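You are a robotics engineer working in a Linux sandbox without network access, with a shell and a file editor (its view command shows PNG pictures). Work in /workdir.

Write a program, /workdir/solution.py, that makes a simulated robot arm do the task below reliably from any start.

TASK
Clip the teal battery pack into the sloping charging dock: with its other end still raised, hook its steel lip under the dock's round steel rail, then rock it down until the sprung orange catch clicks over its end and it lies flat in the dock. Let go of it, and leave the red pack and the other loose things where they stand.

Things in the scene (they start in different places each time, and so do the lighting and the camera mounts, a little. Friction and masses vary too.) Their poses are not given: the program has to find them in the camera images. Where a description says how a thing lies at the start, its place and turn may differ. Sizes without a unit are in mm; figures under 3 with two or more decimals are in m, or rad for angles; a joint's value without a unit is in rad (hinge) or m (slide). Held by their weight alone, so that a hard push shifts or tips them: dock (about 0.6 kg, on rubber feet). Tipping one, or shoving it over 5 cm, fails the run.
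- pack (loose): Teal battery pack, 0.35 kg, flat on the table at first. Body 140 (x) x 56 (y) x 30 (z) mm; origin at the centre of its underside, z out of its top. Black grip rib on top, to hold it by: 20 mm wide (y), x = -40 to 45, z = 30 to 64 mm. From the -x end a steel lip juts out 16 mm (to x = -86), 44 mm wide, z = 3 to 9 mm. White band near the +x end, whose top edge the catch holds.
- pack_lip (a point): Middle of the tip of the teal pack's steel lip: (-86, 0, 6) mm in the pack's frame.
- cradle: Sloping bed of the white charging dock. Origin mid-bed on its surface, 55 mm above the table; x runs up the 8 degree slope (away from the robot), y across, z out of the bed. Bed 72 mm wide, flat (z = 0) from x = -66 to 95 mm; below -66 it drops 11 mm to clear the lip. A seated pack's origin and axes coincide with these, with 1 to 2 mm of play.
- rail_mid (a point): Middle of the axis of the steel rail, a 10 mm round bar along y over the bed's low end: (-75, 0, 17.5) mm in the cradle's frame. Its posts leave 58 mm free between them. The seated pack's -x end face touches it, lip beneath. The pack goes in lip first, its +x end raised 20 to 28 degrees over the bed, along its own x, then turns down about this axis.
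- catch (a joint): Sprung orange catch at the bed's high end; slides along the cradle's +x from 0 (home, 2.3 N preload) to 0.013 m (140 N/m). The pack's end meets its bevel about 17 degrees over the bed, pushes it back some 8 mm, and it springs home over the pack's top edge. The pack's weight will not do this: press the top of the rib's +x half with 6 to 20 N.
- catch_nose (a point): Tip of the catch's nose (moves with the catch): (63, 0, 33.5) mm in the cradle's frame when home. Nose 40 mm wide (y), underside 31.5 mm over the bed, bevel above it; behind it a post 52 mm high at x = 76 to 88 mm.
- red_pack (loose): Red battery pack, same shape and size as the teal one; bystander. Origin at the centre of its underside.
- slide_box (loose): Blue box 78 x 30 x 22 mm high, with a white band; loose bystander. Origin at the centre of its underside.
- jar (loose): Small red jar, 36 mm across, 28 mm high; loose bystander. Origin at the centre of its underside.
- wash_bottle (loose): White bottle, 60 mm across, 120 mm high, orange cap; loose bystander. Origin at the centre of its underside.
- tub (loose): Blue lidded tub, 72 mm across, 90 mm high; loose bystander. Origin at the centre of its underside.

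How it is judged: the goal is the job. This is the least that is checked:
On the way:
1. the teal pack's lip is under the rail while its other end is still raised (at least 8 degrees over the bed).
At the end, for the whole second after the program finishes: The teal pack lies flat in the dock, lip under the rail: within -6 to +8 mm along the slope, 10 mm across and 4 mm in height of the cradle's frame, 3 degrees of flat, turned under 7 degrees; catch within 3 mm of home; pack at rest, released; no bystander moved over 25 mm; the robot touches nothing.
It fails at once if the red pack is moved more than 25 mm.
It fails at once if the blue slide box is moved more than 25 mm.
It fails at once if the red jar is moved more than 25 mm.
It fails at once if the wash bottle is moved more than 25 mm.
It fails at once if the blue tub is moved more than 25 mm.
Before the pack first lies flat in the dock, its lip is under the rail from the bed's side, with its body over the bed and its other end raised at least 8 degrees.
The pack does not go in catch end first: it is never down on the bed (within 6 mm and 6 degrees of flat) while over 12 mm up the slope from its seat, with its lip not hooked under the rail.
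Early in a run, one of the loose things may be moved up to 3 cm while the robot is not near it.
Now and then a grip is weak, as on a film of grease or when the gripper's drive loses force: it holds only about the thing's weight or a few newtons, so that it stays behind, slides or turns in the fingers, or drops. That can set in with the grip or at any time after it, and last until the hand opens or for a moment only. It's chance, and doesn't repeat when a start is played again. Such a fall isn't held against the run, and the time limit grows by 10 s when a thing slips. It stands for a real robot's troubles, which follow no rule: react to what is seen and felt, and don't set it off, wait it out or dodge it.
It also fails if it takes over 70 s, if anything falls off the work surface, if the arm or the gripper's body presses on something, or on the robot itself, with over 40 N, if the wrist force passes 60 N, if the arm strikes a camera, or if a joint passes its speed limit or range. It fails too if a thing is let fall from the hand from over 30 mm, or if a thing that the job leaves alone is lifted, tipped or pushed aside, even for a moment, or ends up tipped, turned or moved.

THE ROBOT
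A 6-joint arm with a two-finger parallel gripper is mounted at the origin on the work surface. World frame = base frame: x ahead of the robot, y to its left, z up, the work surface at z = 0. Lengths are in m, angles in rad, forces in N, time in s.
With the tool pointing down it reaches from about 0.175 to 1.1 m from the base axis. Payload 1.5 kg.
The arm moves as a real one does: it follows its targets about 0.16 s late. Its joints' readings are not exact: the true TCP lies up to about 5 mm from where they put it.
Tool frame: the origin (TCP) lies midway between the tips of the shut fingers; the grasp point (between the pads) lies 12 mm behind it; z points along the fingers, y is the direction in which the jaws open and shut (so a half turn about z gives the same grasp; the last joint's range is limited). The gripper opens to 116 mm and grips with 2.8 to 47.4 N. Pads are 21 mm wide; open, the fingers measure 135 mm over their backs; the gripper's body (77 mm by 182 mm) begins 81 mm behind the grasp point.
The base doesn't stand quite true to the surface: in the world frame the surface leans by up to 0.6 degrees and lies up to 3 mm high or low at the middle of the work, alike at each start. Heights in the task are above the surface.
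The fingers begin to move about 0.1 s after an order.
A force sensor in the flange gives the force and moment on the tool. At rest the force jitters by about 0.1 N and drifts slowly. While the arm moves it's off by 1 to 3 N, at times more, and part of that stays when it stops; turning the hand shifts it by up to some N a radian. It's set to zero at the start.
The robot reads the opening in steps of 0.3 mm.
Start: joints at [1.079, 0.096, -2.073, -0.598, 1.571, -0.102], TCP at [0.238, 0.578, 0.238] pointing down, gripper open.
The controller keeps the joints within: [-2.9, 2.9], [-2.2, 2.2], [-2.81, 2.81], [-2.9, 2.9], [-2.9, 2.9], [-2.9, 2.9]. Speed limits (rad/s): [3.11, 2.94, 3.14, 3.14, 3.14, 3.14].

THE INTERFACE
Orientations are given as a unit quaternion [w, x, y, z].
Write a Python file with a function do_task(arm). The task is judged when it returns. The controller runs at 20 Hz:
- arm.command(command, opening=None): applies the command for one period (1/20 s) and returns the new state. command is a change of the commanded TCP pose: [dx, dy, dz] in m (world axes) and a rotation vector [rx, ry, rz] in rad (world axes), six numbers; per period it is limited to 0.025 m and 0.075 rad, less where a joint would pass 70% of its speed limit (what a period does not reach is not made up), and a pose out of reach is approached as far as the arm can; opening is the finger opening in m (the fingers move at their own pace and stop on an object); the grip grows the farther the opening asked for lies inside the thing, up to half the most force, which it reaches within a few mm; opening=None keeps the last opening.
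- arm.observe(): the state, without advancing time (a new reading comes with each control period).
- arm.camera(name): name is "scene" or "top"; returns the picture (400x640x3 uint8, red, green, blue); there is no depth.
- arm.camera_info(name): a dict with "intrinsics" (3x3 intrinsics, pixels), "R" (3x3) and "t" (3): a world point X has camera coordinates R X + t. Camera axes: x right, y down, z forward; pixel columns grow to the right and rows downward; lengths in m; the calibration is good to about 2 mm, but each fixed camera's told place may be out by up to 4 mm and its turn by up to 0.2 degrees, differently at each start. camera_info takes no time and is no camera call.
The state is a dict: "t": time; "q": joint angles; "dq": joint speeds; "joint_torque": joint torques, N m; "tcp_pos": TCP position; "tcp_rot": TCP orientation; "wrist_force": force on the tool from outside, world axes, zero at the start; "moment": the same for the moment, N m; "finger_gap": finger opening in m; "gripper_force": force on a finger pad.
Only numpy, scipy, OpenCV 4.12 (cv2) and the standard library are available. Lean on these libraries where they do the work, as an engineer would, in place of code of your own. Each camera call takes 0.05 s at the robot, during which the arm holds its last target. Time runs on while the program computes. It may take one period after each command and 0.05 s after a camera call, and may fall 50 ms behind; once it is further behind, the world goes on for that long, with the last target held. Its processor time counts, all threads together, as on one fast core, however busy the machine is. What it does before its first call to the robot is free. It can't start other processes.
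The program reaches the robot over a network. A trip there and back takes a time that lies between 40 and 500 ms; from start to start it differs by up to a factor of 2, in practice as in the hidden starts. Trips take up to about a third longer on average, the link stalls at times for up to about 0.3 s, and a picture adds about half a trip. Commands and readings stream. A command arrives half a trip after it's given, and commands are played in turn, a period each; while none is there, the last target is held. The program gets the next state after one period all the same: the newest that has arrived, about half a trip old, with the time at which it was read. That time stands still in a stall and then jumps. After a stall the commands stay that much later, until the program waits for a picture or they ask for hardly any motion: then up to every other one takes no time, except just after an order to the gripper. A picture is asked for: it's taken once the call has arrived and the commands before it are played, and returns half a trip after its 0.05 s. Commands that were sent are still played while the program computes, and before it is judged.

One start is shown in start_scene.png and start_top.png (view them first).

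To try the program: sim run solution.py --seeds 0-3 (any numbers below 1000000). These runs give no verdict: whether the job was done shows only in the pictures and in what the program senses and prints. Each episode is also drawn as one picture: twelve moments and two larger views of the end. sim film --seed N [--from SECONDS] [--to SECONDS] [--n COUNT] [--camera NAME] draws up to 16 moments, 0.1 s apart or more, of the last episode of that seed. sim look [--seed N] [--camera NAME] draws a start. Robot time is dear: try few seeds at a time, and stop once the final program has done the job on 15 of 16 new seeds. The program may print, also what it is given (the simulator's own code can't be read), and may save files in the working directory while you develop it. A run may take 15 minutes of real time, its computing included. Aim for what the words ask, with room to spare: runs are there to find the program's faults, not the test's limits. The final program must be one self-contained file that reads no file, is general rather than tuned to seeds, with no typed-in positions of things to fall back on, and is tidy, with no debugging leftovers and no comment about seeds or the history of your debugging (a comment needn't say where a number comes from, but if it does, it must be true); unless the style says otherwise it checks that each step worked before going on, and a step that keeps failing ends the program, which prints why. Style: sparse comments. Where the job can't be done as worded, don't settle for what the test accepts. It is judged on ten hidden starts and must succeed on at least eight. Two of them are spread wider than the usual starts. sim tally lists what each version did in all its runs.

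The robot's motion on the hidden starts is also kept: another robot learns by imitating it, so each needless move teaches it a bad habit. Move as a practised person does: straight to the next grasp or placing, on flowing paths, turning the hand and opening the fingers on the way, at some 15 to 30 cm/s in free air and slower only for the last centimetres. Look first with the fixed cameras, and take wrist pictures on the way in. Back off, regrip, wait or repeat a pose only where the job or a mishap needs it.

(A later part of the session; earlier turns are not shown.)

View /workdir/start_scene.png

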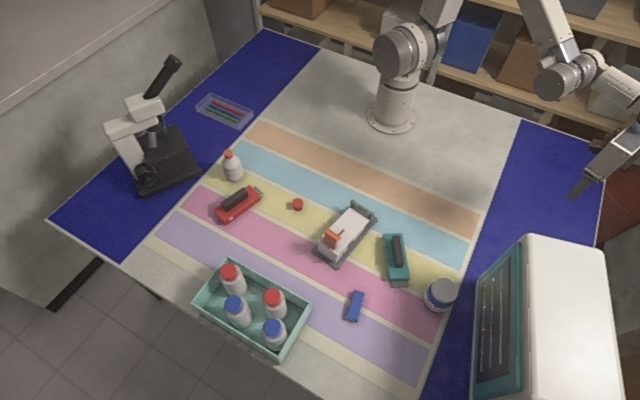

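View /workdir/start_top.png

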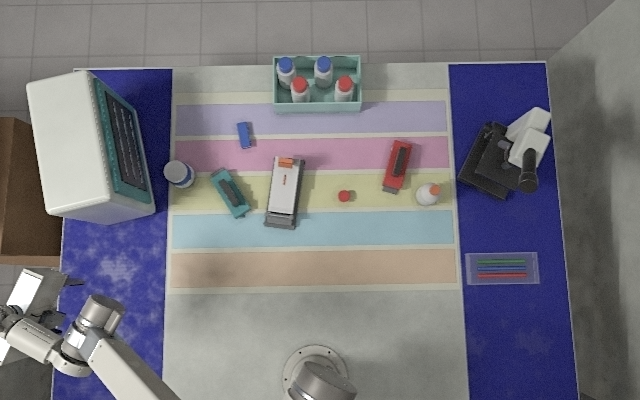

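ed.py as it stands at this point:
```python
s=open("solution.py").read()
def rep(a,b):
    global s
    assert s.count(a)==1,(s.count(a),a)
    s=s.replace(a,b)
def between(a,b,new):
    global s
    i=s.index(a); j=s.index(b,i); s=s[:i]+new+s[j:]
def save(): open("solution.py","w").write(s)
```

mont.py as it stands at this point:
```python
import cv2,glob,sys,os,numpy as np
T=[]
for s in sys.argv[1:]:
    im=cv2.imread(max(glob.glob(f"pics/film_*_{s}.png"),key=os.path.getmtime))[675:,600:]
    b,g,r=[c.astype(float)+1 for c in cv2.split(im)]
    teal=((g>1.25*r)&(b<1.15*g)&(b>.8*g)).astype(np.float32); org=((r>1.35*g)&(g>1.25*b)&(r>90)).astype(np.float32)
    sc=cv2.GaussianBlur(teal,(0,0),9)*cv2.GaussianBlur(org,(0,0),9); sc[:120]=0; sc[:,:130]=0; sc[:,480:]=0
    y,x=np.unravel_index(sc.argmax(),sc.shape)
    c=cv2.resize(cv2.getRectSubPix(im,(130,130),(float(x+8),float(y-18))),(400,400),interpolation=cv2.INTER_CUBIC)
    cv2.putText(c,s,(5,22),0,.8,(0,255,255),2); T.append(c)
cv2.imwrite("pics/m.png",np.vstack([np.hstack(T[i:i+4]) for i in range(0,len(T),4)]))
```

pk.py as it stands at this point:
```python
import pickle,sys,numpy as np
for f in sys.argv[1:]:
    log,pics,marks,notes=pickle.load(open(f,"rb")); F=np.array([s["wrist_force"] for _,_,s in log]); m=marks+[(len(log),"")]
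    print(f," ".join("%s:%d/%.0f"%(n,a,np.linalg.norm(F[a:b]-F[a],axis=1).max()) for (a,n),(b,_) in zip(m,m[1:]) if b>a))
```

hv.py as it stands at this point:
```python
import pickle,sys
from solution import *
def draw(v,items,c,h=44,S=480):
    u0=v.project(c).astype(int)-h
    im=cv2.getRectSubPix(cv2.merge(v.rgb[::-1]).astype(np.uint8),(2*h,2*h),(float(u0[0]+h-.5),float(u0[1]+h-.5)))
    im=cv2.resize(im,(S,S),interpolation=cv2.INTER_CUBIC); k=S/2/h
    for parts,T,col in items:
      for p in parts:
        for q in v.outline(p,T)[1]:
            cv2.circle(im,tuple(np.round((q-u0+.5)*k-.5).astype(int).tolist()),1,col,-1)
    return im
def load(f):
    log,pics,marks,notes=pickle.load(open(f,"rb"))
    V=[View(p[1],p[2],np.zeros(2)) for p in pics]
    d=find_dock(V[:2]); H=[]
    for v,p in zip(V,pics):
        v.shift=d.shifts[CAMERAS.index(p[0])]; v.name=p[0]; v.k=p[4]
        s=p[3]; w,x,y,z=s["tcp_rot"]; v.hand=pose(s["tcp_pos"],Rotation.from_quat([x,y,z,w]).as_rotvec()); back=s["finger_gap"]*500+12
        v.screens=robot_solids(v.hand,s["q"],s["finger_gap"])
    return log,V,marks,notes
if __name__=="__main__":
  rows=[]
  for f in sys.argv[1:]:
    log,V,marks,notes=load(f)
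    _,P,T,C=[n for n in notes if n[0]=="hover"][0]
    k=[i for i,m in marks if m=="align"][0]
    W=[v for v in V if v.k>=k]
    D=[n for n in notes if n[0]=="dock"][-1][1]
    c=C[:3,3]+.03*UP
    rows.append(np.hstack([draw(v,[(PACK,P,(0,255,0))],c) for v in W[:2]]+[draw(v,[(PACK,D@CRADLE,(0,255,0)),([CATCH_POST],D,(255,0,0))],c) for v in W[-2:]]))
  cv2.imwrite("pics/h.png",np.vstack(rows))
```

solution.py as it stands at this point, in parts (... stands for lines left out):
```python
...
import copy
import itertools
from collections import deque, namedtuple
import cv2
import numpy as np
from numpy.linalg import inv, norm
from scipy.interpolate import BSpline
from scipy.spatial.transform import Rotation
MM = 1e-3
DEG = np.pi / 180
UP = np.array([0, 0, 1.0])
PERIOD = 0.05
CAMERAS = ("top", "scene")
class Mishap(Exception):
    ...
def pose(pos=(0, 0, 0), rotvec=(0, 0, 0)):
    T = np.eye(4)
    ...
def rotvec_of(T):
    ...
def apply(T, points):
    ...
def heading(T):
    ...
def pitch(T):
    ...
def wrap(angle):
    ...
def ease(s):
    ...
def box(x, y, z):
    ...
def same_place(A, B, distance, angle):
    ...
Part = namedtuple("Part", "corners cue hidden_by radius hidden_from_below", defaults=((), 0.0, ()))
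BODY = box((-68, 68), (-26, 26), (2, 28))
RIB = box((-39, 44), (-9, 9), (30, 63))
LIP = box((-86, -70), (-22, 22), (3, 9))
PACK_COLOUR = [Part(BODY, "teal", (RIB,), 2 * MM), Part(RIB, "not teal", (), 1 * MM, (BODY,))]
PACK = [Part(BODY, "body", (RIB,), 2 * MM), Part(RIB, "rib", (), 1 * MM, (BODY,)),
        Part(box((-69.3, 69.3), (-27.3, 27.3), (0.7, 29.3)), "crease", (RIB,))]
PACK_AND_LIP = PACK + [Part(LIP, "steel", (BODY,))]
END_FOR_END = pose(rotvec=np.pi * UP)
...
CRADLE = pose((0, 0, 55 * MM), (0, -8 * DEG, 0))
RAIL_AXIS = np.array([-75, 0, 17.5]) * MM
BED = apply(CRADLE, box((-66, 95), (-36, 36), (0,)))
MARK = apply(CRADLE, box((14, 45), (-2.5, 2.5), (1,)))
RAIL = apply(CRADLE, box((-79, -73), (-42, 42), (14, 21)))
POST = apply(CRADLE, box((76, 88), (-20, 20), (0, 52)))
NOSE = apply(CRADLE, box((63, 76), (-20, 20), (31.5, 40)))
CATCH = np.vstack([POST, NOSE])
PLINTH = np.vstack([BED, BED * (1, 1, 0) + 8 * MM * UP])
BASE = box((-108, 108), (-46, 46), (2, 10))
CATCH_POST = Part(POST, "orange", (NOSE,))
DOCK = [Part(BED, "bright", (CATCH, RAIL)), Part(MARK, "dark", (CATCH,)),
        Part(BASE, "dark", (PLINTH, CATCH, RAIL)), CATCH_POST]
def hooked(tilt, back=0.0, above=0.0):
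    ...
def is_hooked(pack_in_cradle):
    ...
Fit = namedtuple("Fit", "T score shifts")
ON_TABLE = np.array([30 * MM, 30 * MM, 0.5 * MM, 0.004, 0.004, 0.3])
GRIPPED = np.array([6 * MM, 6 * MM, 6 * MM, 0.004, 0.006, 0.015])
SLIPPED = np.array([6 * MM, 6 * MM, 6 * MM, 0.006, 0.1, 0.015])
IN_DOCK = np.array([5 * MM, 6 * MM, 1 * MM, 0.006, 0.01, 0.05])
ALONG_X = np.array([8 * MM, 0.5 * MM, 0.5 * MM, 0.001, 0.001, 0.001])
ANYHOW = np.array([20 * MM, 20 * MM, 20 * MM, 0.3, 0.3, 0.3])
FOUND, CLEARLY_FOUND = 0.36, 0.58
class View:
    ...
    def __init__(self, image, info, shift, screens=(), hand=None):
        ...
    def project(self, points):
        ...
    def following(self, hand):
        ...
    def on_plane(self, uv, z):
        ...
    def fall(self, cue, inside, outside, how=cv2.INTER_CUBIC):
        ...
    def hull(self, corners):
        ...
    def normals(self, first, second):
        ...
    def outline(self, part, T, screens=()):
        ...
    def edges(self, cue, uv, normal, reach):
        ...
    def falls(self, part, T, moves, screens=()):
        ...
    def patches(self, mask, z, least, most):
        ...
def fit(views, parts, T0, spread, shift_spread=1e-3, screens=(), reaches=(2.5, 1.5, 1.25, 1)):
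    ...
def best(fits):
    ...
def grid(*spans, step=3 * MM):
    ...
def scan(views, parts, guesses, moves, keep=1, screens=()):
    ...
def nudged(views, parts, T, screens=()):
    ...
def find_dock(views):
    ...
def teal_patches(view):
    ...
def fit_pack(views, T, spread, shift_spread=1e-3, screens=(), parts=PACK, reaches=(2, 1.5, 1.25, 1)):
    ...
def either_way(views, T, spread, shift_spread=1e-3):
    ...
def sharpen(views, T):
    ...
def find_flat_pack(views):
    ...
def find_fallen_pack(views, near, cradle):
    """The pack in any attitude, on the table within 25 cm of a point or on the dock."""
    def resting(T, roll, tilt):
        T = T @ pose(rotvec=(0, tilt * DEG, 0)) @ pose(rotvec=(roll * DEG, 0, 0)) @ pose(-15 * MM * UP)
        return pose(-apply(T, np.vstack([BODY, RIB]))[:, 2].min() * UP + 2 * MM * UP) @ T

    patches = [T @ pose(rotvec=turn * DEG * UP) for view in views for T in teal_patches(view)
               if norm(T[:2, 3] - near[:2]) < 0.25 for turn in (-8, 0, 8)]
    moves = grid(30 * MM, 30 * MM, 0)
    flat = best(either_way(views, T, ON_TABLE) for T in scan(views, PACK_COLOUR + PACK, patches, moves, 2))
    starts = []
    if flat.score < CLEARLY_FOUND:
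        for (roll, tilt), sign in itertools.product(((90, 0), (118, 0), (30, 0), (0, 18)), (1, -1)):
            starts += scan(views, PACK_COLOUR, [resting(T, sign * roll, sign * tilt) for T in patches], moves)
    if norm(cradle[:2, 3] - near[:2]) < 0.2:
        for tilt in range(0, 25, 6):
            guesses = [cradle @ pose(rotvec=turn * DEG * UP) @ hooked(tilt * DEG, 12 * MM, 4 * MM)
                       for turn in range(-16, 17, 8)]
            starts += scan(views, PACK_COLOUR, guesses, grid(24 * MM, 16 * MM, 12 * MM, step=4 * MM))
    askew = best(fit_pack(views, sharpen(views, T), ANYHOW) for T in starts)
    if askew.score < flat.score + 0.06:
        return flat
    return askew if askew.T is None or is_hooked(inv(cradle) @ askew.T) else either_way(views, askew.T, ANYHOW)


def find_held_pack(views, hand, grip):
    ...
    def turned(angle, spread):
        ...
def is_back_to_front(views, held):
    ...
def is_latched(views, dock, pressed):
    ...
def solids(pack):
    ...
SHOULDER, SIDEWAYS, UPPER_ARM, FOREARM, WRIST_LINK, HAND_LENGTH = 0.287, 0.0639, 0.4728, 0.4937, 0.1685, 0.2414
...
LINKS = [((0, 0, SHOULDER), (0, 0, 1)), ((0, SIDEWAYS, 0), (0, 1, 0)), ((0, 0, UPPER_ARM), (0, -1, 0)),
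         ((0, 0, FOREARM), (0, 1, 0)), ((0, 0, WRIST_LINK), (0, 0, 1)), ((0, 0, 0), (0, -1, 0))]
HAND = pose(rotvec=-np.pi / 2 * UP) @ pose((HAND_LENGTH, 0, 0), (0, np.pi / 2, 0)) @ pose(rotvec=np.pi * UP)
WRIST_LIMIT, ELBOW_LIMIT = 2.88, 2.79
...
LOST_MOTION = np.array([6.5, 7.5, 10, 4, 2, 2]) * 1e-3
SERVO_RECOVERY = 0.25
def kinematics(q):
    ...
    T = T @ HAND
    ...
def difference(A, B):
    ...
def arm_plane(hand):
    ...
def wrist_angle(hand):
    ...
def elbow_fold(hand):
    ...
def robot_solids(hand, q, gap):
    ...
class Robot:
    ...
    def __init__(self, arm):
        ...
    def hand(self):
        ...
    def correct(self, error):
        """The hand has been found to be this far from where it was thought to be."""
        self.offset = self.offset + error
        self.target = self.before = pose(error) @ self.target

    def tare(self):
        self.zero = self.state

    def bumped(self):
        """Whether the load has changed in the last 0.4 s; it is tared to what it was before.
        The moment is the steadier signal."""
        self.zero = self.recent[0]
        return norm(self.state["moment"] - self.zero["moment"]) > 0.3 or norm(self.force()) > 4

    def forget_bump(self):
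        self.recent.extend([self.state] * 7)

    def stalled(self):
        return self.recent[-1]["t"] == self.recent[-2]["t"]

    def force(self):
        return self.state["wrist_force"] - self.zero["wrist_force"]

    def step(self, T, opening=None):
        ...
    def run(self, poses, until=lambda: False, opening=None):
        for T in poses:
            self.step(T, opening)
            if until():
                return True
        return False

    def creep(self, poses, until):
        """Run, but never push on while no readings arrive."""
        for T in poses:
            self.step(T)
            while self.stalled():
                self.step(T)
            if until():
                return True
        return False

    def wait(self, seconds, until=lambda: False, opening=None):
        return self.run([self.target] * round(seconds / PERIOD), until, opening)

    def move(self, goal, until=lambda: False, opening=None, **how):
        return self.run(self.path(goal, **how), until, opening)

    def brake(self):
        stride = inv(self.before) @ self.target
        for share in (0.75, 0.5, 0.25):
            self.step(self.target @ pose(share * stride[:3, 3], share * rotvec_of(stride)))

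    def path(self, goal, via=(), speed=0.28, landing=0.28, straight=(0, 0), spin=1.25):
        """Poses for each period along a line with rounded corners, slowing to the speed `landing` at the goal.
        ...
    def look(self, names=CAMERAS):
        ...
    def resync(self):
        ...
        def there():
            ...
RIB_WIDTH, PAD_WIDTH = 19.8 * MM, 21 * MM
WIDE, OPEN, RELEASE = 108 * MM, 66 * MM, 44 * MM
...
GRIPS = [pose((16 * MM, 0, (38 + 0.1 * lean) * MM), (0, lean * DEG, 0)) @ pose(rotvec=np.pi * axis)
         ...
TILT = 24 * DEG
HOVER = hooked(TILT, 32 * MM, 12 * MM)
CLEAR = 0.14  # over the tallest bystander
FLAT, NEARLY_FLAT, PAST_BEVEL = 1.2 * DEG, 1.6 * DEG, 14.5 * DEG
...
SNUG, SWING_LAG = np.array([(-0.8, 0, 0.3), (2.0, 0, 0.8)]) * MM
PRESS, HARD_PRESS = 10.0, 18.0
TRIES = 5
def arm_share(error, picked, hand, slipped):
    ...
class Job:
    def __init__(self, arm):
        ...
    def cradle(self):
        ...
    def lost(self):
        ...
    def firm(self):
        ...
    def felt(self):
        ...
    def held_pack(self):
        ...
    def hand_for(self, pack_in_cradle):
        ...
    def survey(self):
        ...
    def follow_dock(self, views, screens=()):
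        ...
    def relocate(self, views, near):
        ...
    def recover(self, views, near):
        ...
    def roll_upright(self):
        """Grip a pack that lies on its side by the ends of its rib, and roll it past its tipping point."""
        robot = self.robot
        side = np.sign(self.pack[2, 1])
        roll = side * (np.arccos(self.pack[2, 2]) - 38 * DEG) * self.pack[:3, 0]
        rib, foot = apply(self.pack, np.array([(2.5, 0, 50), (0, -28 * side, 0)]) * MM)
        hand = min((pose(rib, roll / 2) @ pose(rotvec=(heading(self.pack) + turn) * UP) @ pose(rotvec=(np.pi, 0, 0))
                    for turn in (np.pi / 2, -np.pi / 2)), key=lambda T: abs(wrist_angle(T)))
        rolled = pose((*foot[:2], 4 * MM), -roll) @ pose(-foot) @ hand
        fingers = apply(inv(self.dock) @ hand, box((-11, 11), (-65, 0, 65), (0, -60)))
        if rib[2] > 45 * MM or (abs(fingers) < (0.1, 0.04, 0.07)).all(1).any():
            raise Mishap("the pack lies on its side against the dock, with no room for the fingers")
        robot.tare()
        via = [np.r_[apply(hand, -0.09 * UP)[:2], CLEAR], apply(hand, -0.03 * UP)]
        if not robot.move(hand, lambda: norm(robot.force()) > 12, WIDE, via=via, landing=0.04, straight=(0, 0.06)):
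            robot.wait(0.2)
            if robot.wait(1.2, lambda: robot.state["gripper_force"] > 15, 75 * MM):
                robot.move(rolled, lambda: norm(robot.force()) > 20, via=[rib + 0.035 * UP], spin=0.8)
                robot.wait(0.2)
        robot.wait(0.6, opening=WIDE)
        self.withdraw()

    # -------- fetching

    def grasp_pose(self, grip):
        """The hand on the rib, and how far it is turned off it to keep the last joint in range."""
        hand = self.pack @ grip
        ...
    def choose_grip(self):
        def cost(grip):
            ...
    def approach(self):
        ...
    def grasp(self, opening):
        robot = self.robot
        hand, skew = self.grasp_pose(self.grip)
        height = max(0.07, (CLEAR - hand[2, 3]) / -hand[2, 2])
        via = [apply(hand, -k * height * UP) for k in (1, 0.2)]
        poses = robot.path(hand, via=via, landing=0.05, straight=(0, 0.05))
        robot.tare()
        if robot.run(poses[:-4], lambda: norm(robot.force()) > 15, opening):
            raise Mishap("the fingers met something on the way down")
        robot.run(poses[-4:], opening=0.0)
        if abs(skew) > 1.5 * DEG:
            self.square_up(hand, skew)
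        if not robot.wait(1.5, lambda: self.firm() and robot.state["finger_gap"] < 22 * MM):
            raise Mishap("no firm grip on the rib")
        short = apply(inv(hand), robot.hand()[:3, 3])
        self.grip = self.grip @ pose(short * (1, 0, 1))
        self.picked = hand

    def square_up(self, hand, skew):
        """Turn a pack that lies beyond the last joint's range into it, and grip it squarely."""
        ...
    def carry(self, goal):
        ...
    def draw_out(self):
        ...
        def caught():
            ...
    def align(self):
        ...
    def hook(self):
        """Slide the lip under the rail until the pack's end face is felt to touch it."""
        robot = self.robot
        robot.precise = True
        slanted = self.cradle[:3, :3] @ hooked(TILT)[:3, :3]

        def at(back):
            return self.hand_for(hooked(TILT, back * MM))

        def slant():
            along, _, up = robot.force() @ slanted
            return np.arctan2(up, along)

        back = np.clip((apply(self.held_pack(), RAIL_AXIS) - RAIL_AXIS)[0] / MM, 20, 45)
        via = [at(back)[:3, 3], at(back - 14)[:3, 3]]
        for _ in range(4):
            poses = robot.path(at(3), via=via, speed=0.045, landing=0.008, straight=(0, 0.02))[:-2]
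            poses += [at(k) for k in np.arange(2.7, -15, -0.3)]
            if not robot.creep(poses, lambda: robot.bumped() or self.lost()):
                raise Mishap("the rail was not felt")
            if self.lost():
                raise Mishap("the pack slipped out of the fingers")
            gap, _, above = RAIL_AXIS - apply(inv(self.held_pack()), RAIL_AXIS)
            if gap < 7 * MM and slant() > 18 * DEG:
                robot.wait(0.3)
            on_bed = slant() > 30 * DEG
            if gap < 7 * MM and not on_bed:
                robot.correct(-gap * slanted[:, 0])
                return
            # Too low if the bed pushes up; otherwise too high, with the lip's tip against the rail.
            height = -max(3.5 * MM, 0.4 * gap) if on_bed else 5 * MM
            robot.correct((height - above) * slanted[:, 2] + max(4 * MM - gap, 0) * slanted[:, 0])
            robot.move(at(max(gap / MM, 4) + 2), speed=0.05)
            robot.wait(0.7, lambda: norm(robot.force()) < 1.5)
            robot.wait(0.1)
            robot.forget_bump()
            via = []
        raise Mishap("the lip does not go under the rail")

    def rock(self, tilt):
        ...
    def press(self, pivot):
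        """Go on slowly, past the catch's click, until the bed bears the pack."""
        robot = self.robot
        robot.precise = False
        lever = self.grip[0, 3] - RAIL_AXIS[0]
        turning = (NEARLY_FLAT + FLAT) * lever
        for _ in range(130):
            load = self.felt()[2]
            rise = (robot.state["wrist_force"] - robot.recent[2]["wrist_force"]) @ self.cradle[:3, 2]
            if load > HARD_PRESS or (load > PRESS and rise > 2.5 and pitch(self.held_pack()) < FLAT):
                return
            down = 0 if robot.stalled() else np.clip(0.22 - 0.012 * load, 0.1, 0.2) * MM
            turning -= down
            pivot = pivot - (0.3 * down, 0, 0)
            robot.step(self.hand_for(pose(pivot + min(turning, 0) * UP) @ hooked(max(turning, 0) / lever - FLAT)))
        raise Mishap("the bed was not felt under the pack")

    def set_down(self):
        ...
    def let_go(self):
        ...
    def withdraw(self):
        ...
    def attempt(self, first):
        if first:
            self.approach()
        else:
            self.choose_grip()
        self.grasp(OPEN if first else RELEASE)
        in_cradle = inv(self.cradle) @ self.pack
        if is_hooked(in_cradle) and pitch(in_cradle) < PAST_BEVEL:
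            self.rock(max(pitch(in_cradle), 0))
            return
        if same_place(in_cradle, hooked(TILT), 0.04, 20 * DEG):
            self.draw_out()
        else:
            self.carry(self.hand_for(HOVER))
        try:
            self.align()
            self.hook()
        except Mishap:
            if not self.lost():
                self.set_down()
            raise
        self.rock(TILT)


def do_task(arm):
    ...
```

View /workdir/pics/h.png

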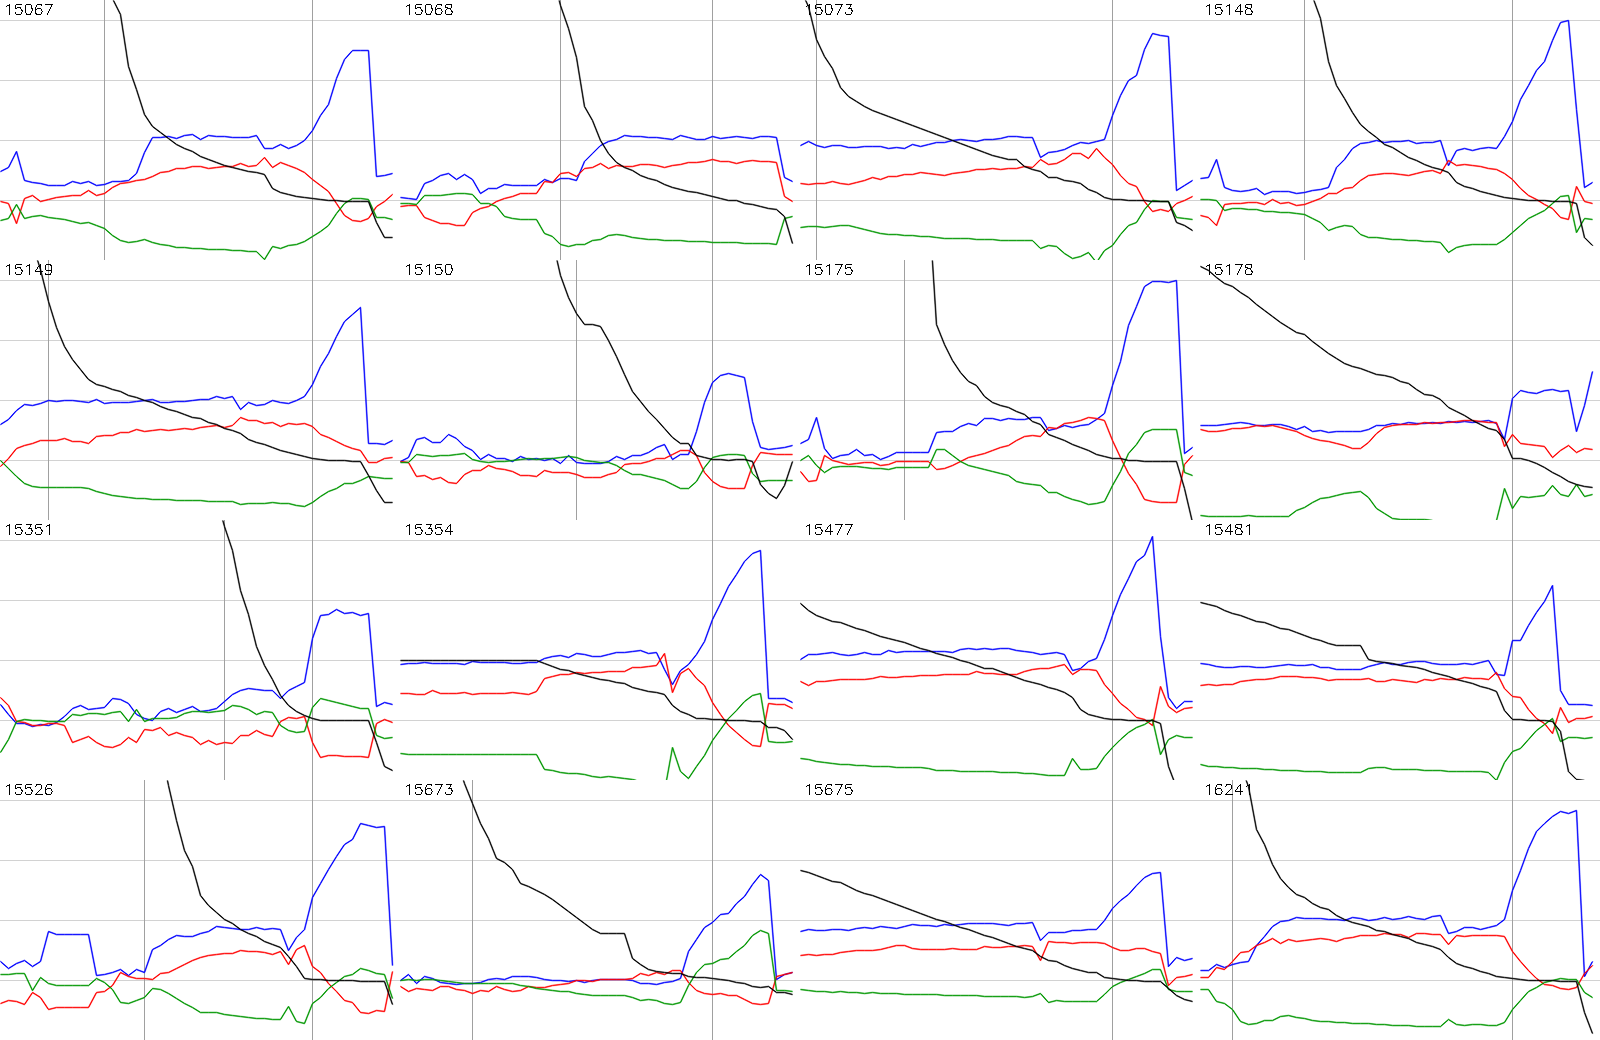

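```bash
cd /workdir && cat > ck2.py <<'E'
import pickle,glob,numpy as np
for f in sorted(glob.glob("logs/1[56]*")):
    log,pics,marks,notes=pickle.load(open(f,"rb"))
    P=[i for i,m in marks if m=="press"]; R=[i for i,m in marks if m=="release"]
    if not P or not R or R[-1]<P[-1]: continue
    C=[n for n in notes if n[0]=="hover"][-1][3]; a,b=P[-1],R[-1]
    F=np.array([s["wrist_force"] for _,_,s in log])@C[:3,2]; z=np.array([s["tcp_pos"] for _,_,s in log])@C[:3,2]*1e3
    print(f[5:10],[(i-b+1,round(float(F[i-4:i-1].mean()-F[i]),1),round(float(z[i]-z[b+1]),1)) for i in range(a,b) if F[i-4:i-1].mean()-F[i]>1.3])
E
python ck2.py
```

```text
15067 [(-6, 1.9, 0.9), (-5, 1.9, 0.4)]
15068 []
15073 [(-9, 3.4, 1.0), (-8, 2.6, 0.8)]
15148 [(-8, 3.8, 0.9), (-7, 1.5, 0.6)]
15149 [(-9, 1.9, 0.9)]
15150 [(-5, 1.4, 0.7)]
15175 [(-8, 2.0, 0.8), (-7, 1.7, 0.7)]
15178 [(-80, 6.2, 16.4), (-79, 3.8, 15.4), (-1, 3.0, 0.7)]
15351 [(-4, 1.5, 0.8)]
15354 [(-6, 2.9, 0.8), (-5, 5.4, 0.5), (-4, 2.0, 0.3)]
15477 [(-5, 2.8, 0.7), (-4, 2.4, 0.3)]
15481 [(-2, 1.9, 0.9), (-1, 2.2, 0.3)]
15526 [(-3, 3.6, 0.8), (-2, 1.4, 0.4)]
15673 []
15675 [(-9, 2.7, 0.8), (-8, 1.6, 0.7)]
16241 [(-8, 2.7, 0.8), (-7, 2.3, 0.6)]
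16245 [(-5, 2.5, 0.8)]
16248 []
16353 []
```

```bash
cd /workdir && cp dev.py solution.py && cat > e14.py <<'E'
from ed import *
rep('''"""Go on slowly, past the catch's click, until the bed bears the pack."""''','''"""Go on slowly until the catch clicks, felt as a dip in the load, or the bed bears the pack."""''')
rep('''            load = self.felt()[2]
            rise = (robot.state["wrist_force"] - robot.recent[2]["wrist_force"]) @ self.cradle[:3, 2]
            if load > HARD_PRESS or (load > PRESS and rise > 2.5 and pitch(self.held_pack()) < FLAT):
''','''            *earlier, load = [(state["wrist_force"] - robot.zero["wrist_force"]) @ self.cradle[:3, 2]
                              for state in robot.recent]
            clicked = load < np.mean(earlier[-4:-1]) - 1.5
            borne = load > max(PRESS, earlier[2] + 2.5)
            if load > HARD_PRESS or ((clicked or borne) and pitch(self.held_pack()) < FLAT):
''')
save()
E
python e14.py; cp solution.py dev.py; grep -v '#DBG' dev.py > solution.py; awk 'length>120' solution.py; md5sum solution.py; sim run solution.py --seeds 500-503 | grep -v drawn; sim run solution.py --seeds 504-507 | grep -v drawn; python mont.py 500 501 502 503 504 505 506 507
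```

View /workdir/pics/m.png

```text
4b84d399000d9f66341c19fe3a76300e  solution.py
seed 500: ran (18.22 s, 0.97 s of it while the program computed)
  peaks (forces smoothed over 0.04 s; joint_speed as a share of its limit): {'wrist_N': 7.44, 'joint_speed': 0.31}
  printed:
    The pack is latched in the dock.
seed 501: ran (20.92 s, 1.07 s of it while the program computed)
  peaks (forces smoothed over 0.04 s; joint_speed as a share of its limit): {'wrist_N': 34.1, 'joint_speed': 0.35}
  printed:
    The pack is latched in the dock.
seed 502: ran (18.52 s, 0.89 s of it while the program computed)
  peaks (forces smoothed over 0.04 s; joint_speed as a share of its limit): {'wrist_N': 26.64, 'joint_speed': 0.45}
  printed:
    The pack is latched in the dock.
seed 503: ran (18.9 s, 0.99 s of it while the program computed)
  peaks (forces smoothed over 0.04 s; joint_speed as a share of its limit): {'wrist_N': 9.06, 'joint_speed': 0.43}
  printed:
    The pack is latched in the dock.
4 run
seed 504: ran (19.92 s, 1.06 s of it while the program computed)
  peaks (forces smoothed over 0.04 s; joint_speed as a share of its limit): {'wrist_N': 7.92, 'joint_speed': 0.32}
  printed:
    The pack is latched in the dock.
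seed 505: ran (17.65 s, 0.99 s of it while the program computed)
  peaks (forces smoothed over 0.04 s; joint_speed as a share of its limit): {'wrist_N': 20.94, 'joint_speed': 0.41}
  printed:
    The pack is latched in the dock.
seed 506: stopped at 26.99 s: the force at the wrist passed 60 N (26.99 s, 2.2 s of it while the program computed)
  peaks (forces smoothed over 0.04 s; joint_speed as a share of its limit): {'wrist_N': 71.83, 'joint_speed': 0.35}
  printed:
    Attempt 1: the rail was not felt.
seed 507: ran (19.82 s, 0.95 s of it while the program computed)
  peaks (forces smoothed over 0.04 s; joint_speed as a share of its limit): {'wrist_N': 22.73, 'joint_speed': 0.27}
  printed:
    The pack is latched in the dock.
4 run
```

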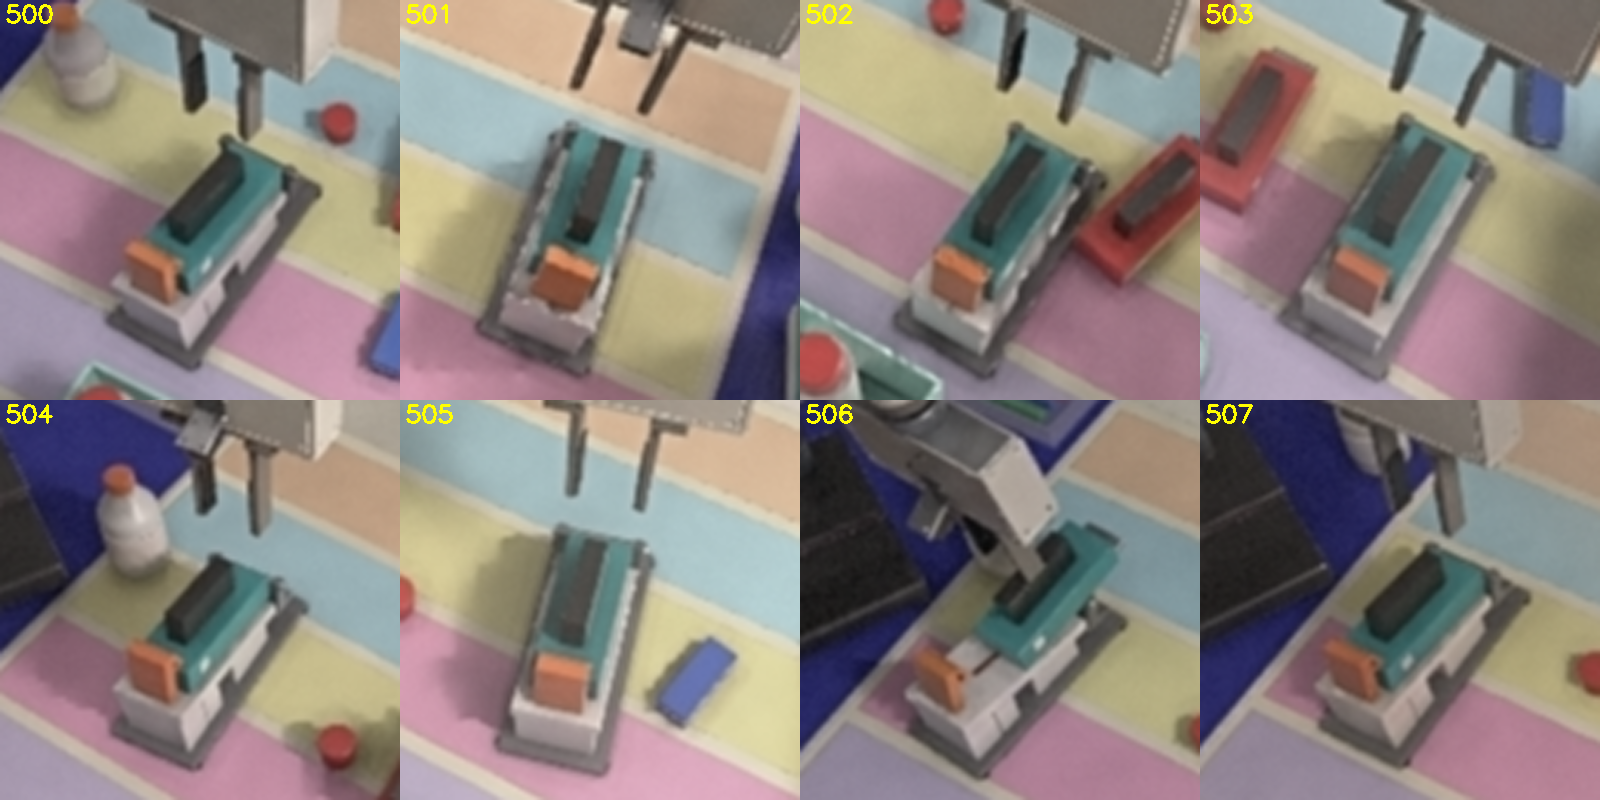

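```bash
cd /workdir && cp pics/$(ls -t pics | grep _506 | head -1) pics/k506.png; sim film --seed 506 --from 7 --to 22 --n 16 --camera scene; cp $(ls -t pics/part_*506.png | head -1) pics/p506.png; (cat dev.py wrap.py; echo "TRIES=1") > t.py; sim run t.py --seeds 506 | grep -v drawn; L=$(ls -t logs/*|head -1); python pk.py $L; python hv.py $L
```

View /workdir/pics/p506.png

View /workdir/pics/h.png

```text
picture: /workdir/pics/part_7_506.png
seed 506: ran (19.35 s, 0.89 s of it while the program computed)
  peaks (forces smoothed over 0.04 s; joint_speed as a share of its limit): {'wrist_N': 19.47, 'joint_speed': 0.28}
  printed:
    pack [-0.12  0.89  0.  ] 0.0 0.73
    dock [24.48 -4.63  0.02] 0.5 0.75
    skew 0.0 q6 1.23
      held scores 0.75 0.76 [ 0.01 -0.48 -0.16]
    dock [ 0.15  0.49 -0.  ] 0.2 0.56
    held [-0.87  3.46 -0.46] [-0.   -0.09 -0.66] 0.75 lag [0.24 0.6  1.2 ] q6 2.64 2.64
    offset [1.01 3.31 0.65]
    touch -0.6 0.8 [0.84 0.56 0.76] 42
      again [5.48 0.72 1.31] 13
    pressed 15 [-2.54  1.21 12.84] [ 0.24  0.66 -0.52] 0.8
    dock [-1.02  0.6  -0.04] 0.6 0.54
    final [-1.38 -0.3   0.03] [ 0.01 -0.02  0.03] 0.64 [0.23 0.2 ] catch -1.3 0.35
    The pack is latched in the dock.
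    logs/16596_28343.pkl
1 run
logs/16596_28343.pkl approach:0/4 grasp:68/2 close:88/6 carry:98/10 align:159/1 hook:163/8 rock:220/11 press:256/11 release:271/18
```

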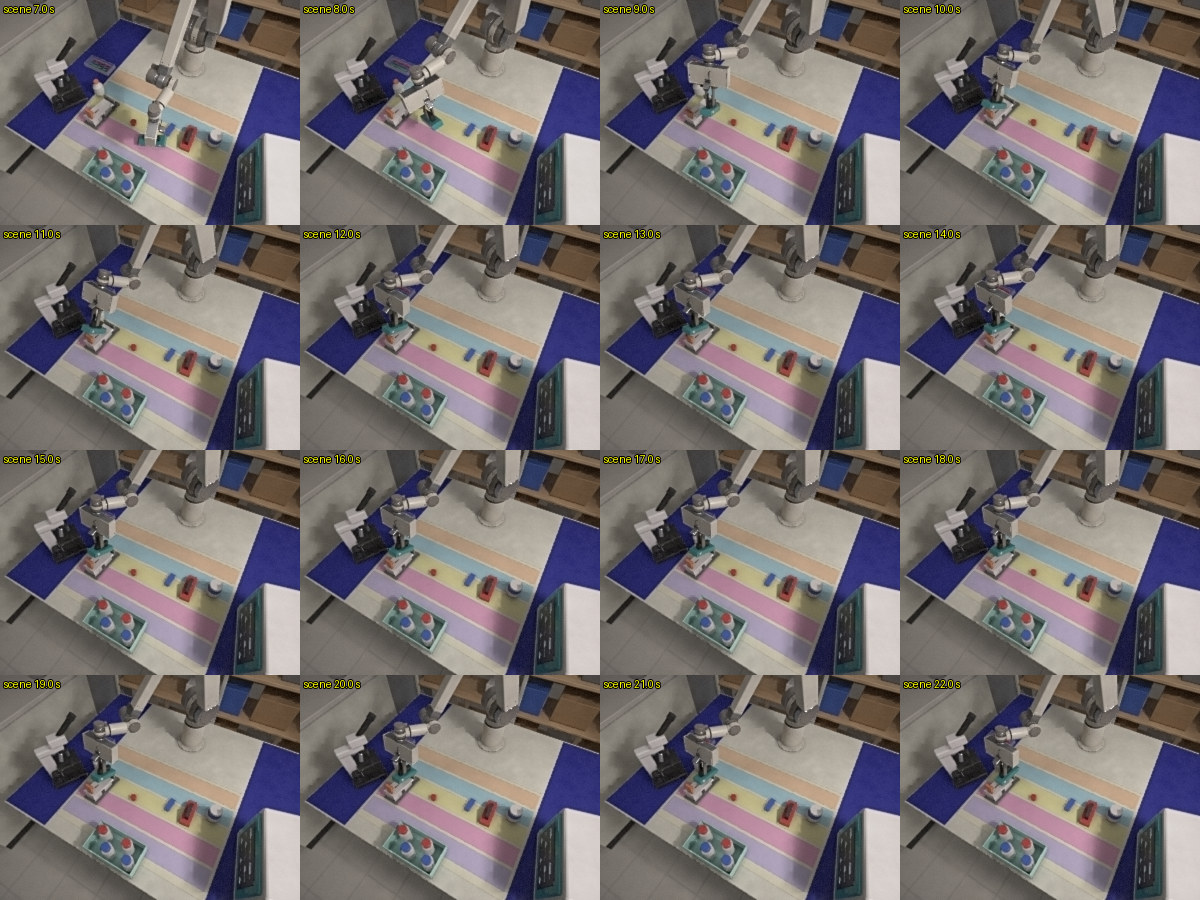

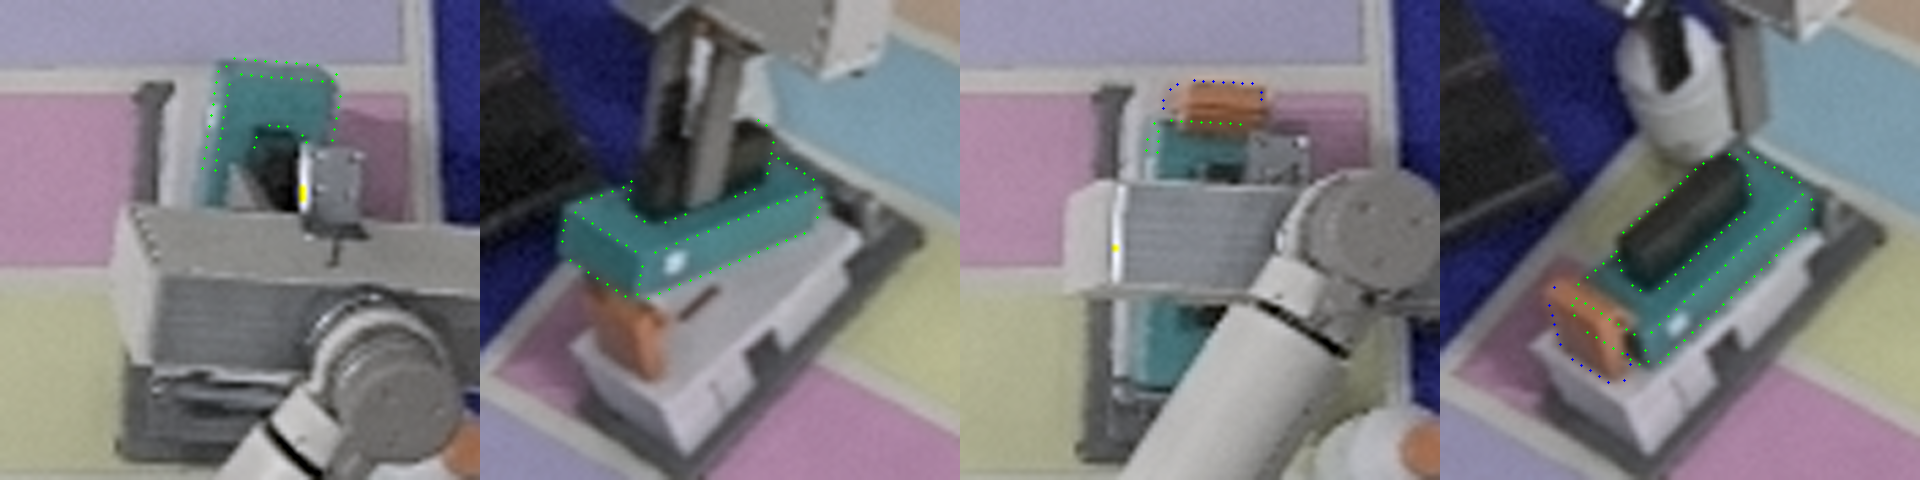

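```bash
cd /workdir && cat > bp.py <<'E'
import pickle,glob,numpy as np
from numpy.linalg import norm
for f in sorted(glob.glob("logs/1[56]*")):
    log,pics,marks,notes=pickle.load(open(f,"rb"))
    H=[i for i,m in marks if m=="hook"]; R=[i for i,m in marks if m=="rock"]
    if not H or not R: continue
    a,b=H[0],R[0]; F=np.array([s["wrist_force"] for _,_,s in log]); M=np.array([s["moment"] for _,_,s in log])
    dM=norm(M[8:]-M[:-8],axis=1); dF=norm(F[8:]-F[:-8],axis=1)
    print(f[5:10],"start %.2f %.1f"%(dM[a-8:a-3].max(),dF[a-8:a-3].max()),"run %.2f %.1f"%(dM[a-3:a+18].max(),dF[a-3:a+18].max()),"stalled-start %.2f %.1f"%(norm(M[a-12:a-4]-M[a],axis=1).max(),norm(F[a-12:a-4]-F[a],axis=1).max()))
E
python bp.py
```

```text
15067 start 0.15 2.2 run 0.09 2.3 stalled-start 0.21 2.2
15068 start 0.16 2.3 run 0.07 1.5 stalled-start 0.16 2.3
15073 start 0.14 1.6 run 0.08 1.5 stalled-start 0.19 2.1
15148 start 0.14 2.1 run 0.09 1.5 stalled-start 0.26 2.0
15149 start 0.12 1.4 run 0.08 1.1 stalled-start 0.20 2.0
15150 start 0.15 2.3 run 0.08 2.1 stalled-start 0.15 2.6
15175 start 0.19 1.9 run 0.12 1.5 stalled-start 0.23 1.9
15178 start 0.17 1.4 run 0.14 1.5 stalled-start 0.28 1.6
15351 start 0.13 2.1 run 0.13 1.9 stalled-start 0.27 2.1
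15354 start 0.15 1.9 run 0.08 1.4 stalled-start 0.22 1.9
15477 start 0.16 2.8 run 0.12 1.4 stalled-start 0.16 2.7
15481 start 0.19 2.0 run 0.12 1.4 stalled-start 0.20 1.7
15526 start 0.19 1.5 run 0.10 1.8 stalled-start 0.18 1.6
15673 start 0.16 1.8 run 0.14 1.8 stalled-start 0.25 1.2
15675 start 0.10 1.7 run 0.08 1.5 stalled-start 0.10 1.5
15845 start 0.14 1.9 run 0.07 1.9 stalled-start 0.15 2.3
16002 start 0.12 1.3 run 0.08 1.4 stalled-start 0.18 1.7
16003 start 0.16 3.2 run 0.08 1.8 stalled-start 0.16 3.2
16035 start 0.13 2.1 run 0.07 1.8 stalled-start 0.14 2.5
16241 start 0.17 2.3 run 0.07 1.7 stalled-start 0.17 2.3
16245 start 0.13 1.8 run 0.06 1.9 stalled-start 0.13 2.0
16248 start 0.22 2.1 run 0.13 1.5 stalled-start 0.32 2.0
16341 start 0.20 2.1 run 0.18 1.5 stalled-start 0.22 1.8
16353 start 0.20 2.2 run 0.10 2.1 stalled-start 0.21 2.2
16596 start 0.15 2.4 run 0.11 1.4 stalled-start 0.21 3.2
```

```bash
cd /workdir && cp dev.py solution.py && cat > e15.py <<'E'
from ed import *
between("    def bumped(self):","    def stalled",'''    def loaded(self):
        """The moment is the steadier signal."""
        return norm(self.state["moment"] - self.zero["moment"]) > 0.3 or norm(self.force()) > 4

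    def bumped(self):
        """Whether the load has changed in the last 0.4 s; it is tared to what it was before."""
        self.zero = self.recent[0]
        return self.loaded()

''')
rep("return self.recent[-1][\"t\"] == self.recent[-2][\"t\"]","return self.recent[-1][\"t\"] == self.recent[-2][\"t\"]")
rep('''        """Run, but never push on while no readings arrive."""
''','''        """Feel the way from rest, and never push on while no readings arrive."""
        self.recent.extend([self.state] * self.recent.maxlen)
''')
rep('''"""Slide the lip under the rail until the pack's end face is felt to touch it."""''','''"""Slide the lip under the rail. True once the pack's end face is felt to touch it."""''')
rep('''                raise Mishap("the rail was not felt")
''','''                return False
''')
between("            if gap < 7 * MM and slant() > 18","            # Too low",'''            if gap > 7 * MM or slant() > 18 * DEG:
                robot.wait(0.3)
                print("  again", robot.force() @ slanted, "%.0f" % (slant()/DEG)) #DBG
            if gap > 7 * MM and not robot.loaded():
                via = via if gap > 18 * MM else []
                continue
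            on_bed = slant() > 30 * DEG
            if gap < 7 * MM and not on_bed:
                robot.correct(-gap * slanted[:, 0])
                return True
''')
rep('''            robot.forget_bump()
            via = []
        raise Mishap("the lip does not go under the rail")
''','''            via = []
        return False

    def insert(self):
        robot = self.robot
        for _ in range(2):
            self.align()
            offset = robot.offset
            if self.hook():
                return
            print("The rail was not found; drawing back for another look.")
            robot.precise = False
            self.draw_out()
            robot.correct(offset - robot.offset)
        raise Mishap("the lip does not go under the rail")
''')
rep('''            self.align()
            self.hook()
        except''','''            self.insert()
        except''')
rep('''        poses = robot.path(hand, via=via, landing=0.05, straight=(0, 0.05))
        robot.tare()
        if robot.run(poses[:-4], lambda: norm(robot.force()) > 15, opening):
            raise Mishap("the fingers met something on the way down")
        robot.run(poses[-4:], opening=0.0)
''','''        robot.tare()
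        if self.pack[2, 3] < 3 * MM and self.pack[2, 2] > np.cos(3 * DEG):
            poses = robot.path(hand, via=via, landing=0.05, straight=(0, 0.05))
            if robot.run(poses[:-4], lambda: norm(robot.force()) > 15, opening):
                raise Mishap("the fingers met something on the way down")
            robot.run(poses[-4:], opening=0.0)
        else:
            # A propped pack is placed less surely, so the fingers feel their way down to it.
            first, *lower = [hand @ pose(-k * MM * UP) for k in np.arange(30, -0.1, -0.5)]
            robot.move(first, opening=opening, via=via[:1], landing=0.05, straight=(0, 0.03))
            robot.wait(0.3)
            if robot.creep(lower, robot.bumped):
                robot.step(robot.target @ pose(-7 * MM * UP))
            robot.wait(0.3, opening=0.0)
''')
rep('''        for tilt in range(0, 25, 6):
            guesses = [cradle @ pose(rotvec=turn * DEG * UP) @ hooked(tilt * DEG, 12 * MM, 4 * MM)
                       for turn in range(-16, 17, 8)]
''','''        over_rail = pose((-45 * MM, 0, 16 * MM), (0, 13 * DEG, 0))
        for T in [hooked(tilt * DEG, 12 * MM, 4 * MM) for tilt in range(0, 25, 6)] + [over_rail]:
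            guesses = [cradle @ pose(rotvec=turn * DEG * UP) @ T for turn in range(-16, 17, 8)]
''')
save()
E
python e15.py; cp solution.py dev.py
cat > wa.py <<'E'

_b = Robot.bumped
def b(self):
    Robot.bumped = _b; _b(self); return True
Robot.bumped = b
E
cat > wb.py <<'E'

_h = Job.hook
def h(self):
    Job.hook = _h; self.robot.correct(-0.024*(self.cradle@hooked(TILT))[:3,2]); return _h(self)
Job.hook = h
E
cat > wc.py <<'E'

_h = Job.hook
def h(self):
    Job.hook = _h; self.robot.correct(-0.024*(self.cradle@hooked(TILT))[:3,2]); _h(self); raise Mishap("test: left on the rail")
Job.hook = h
E
t(){ cat dev.py wrap.py $2 > f$1.py; sim run f$1.py --seeds $1 | grep -v drawn > o$1; }; t 13 wa.py & t 306 wb.py & t 506 wc.py & wait; cat o13 o306 o506; python pk.py $(ls -t logs/*|head -3)
```

```text
seed 13: ran (23.57 s, 1.16 s of it while the program computed)
  peaks (forces smoothed over 0.04 s; joint_speed as a share of its limit): {'wrist_N': 21.61, 'joint_speed': 0.32}
  printed:
    pack [-0.27 -0.55  0.  ] -0.1 0.63
    dock [ 16.75 -18.49  -0.03] -0.3 0.72
    skew 0.0 q6 0.33
    Attempt 1: the pack slipped out of the fingers.
    dock [0.14 0.07 0.07] 0.5 0.72
    final [ 4.76 -4.17 -0.11] [ 0.01 -0.05  0.12] 0.00 [0. 0.] catch -1.1 0.35
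    relocate 0.5874651657462692
    found [497.09  77.67  -0.  ] [  0.02   0.   -18.8 ] 0.5874651657462692 [-59.19 268.15 -46.98] [ -0.77   8.04 -11.79]
    skew 0.0 q6 0.34
      held scores 0.67 0.67 [0.04 0.02 0.07]
    dock [-0.01  0.49  0.03] 0.2 0.66
    held [2.09 3.68 2.34] [0.01 0.01 0.1 ] 0.67 lag [0.21 0.42 0.83] q6 -0.38 -0.38
    offset [-0.78  4.03  1.44]
    touch 40.1 12.5 [-0.16  0.35 -0.04] -166
      again [-0.13 -0.1  -0.35] -110
    touch -0.3 0.5 [ 2.01 -0.04  0.25] 7
    pressed 18 [-4.17  0.27 18.98] [0.51 0.51 0.06] 0.7
    dock [0.1  0.92 0.04] 0.3 0.62
    final [ 0.98 -0.45  0.04] [-0.   -0.02  0.19] 0.67 [0.3  0.24] catch -1.1 0.35
    The pack is latched in the dock.
    logs/16705_29196.pkl
1 run
seed 306: ran (29.86 s, 1.7 s of it while the program computed)
  peaks (forces smoothed over 0.04 s; joint_speed as a share of its limit): {'wrist_N': 18.09, 'joint_speed': 0.44}
  printed:
    pack [-1.04 -0.93  0.  ] -0.1 0.63
    dock [ 0.1  -0.09  0.03] -0.0 0.71
    skew 0.0 q6 -2.19
      held scores 0.56 0.56 [ 0.01 -0.2  -0.31]
    dock [ 0.16 -0.84  0.03] 0.3 0.58
    held [-21.01   1.4  -19.01] [ 0.   -0.01 -0.38] 0.56 lag [0.08 0.21 1.03] q6 0.19 0.19
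    offset [-10.53   3.26 -10.44]
      held scores 0.59 0.59 [-0.    1.33  0.2 ]
    dock [ 0.05 -0.83  0.03] 0.3 0.62
    held [ 2.67 -0.65  7.23] [0.   0.01 0.27] 0.59 lag [0.21 0.47 0.6 ] q6 0.17 0.18
    offset [-8.67  2.46 -5.61]
    The rail was not found; drawing back for another look.
      held scores 0.61 0.61 [-0.    0.05  0.08]
    dock [ 0.05 -0.49  0.04] 0.0 0.60
    held [-0.3   0.2  -2.64] [ 0.   -0.01  0.07] 0.61 lag [0.06 0.38 0.62] q6 0.18 0.19
    offset [-8.88  2.67 -7.37]
    touch 14.9 0.9 [ 5.38 -0.89 -0.29] -3
      again [ 0.65  0.12 -1.42] -65
    touch -8.7 0.4 [0.65 0.34 0.54] 40
      again [4.76 1.14 0.75] 9
    pressed 13 [-6.76 -0.68 18.08] [ 3.39 -0.63  2.54] 1.4
    dock [-7.78 -1.33 -0.01] -0.4 0.58
    final [ 3.01  0.25 -0.09] [0.02 0.03 0.04] 0.42 [0.36 0.36] catch -1.6 0.21
    The pack is latched in the dock.
    logs/16706_29192.pkl
1 run
seed 506: ran (38.64 s, 2.06 s of it while the program computed)
  peaks (forces smoothed over 0.04 s; joint_speed as a share of its limit): {'wrist_N': 15.87, 'joint_speed': 0.53}
  printed:
    pack [-0.3   0.89  0.  ] 0.0 0.73
    dock [24.51 -4.66  0.02] 0.5 0.75
    skew 0.0 q6 1.23
      held scores 0.75 0.77 [ 0.01 -0.44 -0.19]
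    dock [ 0.11  0.52 -0.  ] 0.1 0.56
    held [-0.91  3.49 -0.39] [-0.   -0.08 -0.64] 0.75 lag [0.24 0.6  1.21] q6 2.64 2.64
    offset [0.99 3.33 0.7 ]
    Attempt 1: test: left on the rail.
    dock [ 0.05  0.39 -0.06] 0.2 0.56
    final [-3.58 -1.72  0.03] [-0.01 -0.04 -0.21] 0.28 [0.31 0.24] catch -0.2 0.38
    relocate 0.6985844763343217
    found [ 552.77 -298.01   64.67] [-0.19  4.34 -1.98] 0.6985844763343217 [-44.47   1.63  15.96] [-0.2  12.31  2.67]
    skew 0.0 q6 2.61
      held scores 0.72 0.74 [ 0.01  1.13 -0.31]
    dock [-0.12  1.58  0.01] -0.2 0.58
    held [10.29 -0.92 10.73] [0.02 0.11 0.21] 0.72 lag [0.41 0.18 1.42] q6 2.62 2.64
    offset [10.67  2.47 -8.83]
    touch -0.6 0.9 [ 0.99 -0.04  0.88] 42
      again [3.08 0.12 1.79] 30
    touch 5.1 0.8 [ 2.69 -0.35  0.69] 14
    pressed 56 [ 7.71  0.33 11.42] [ 2.15 -0.51 -0.34] -0.7
    dock [-2.1   0.45 -0.08] 0.4 0.55
    final [-1.01 -1.5  -0.1 ] [ 0.    0.   -0.04] 0.65 [0.27 0.22] catch -0.6 0.34
    The pack is latched in the dock.
    logs/16714_29193.pkl
1 run
logs/16714_29193.pkl approach:0/3 grasp:68/3 close:88/5 carry:98/10 align:159/2 hook:163/4 release:272/5 grasp:297/2 close:392/1 carry:397/5 align:424/2 hook:428/7 rock:516/20 press:552/12 release:608/16
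logs/16706_29192.pkl approach:0/3 grasp:49/2 close:69/3 carry:79/9 align:136/2 hook:155/1 draw:242/1 align:271/1 hook:275/6 rock:398/8 press:434/19 release:447/19
logs/16705_29196.pkl approach:0/4 grasp:55/2 close:75/3 carry:86/6 release:102/3 grasp:131/2 close:157/2 carry:165/8 align:206/1 hook:210/3 rock:266/7 press:302/17 release:320/18
```

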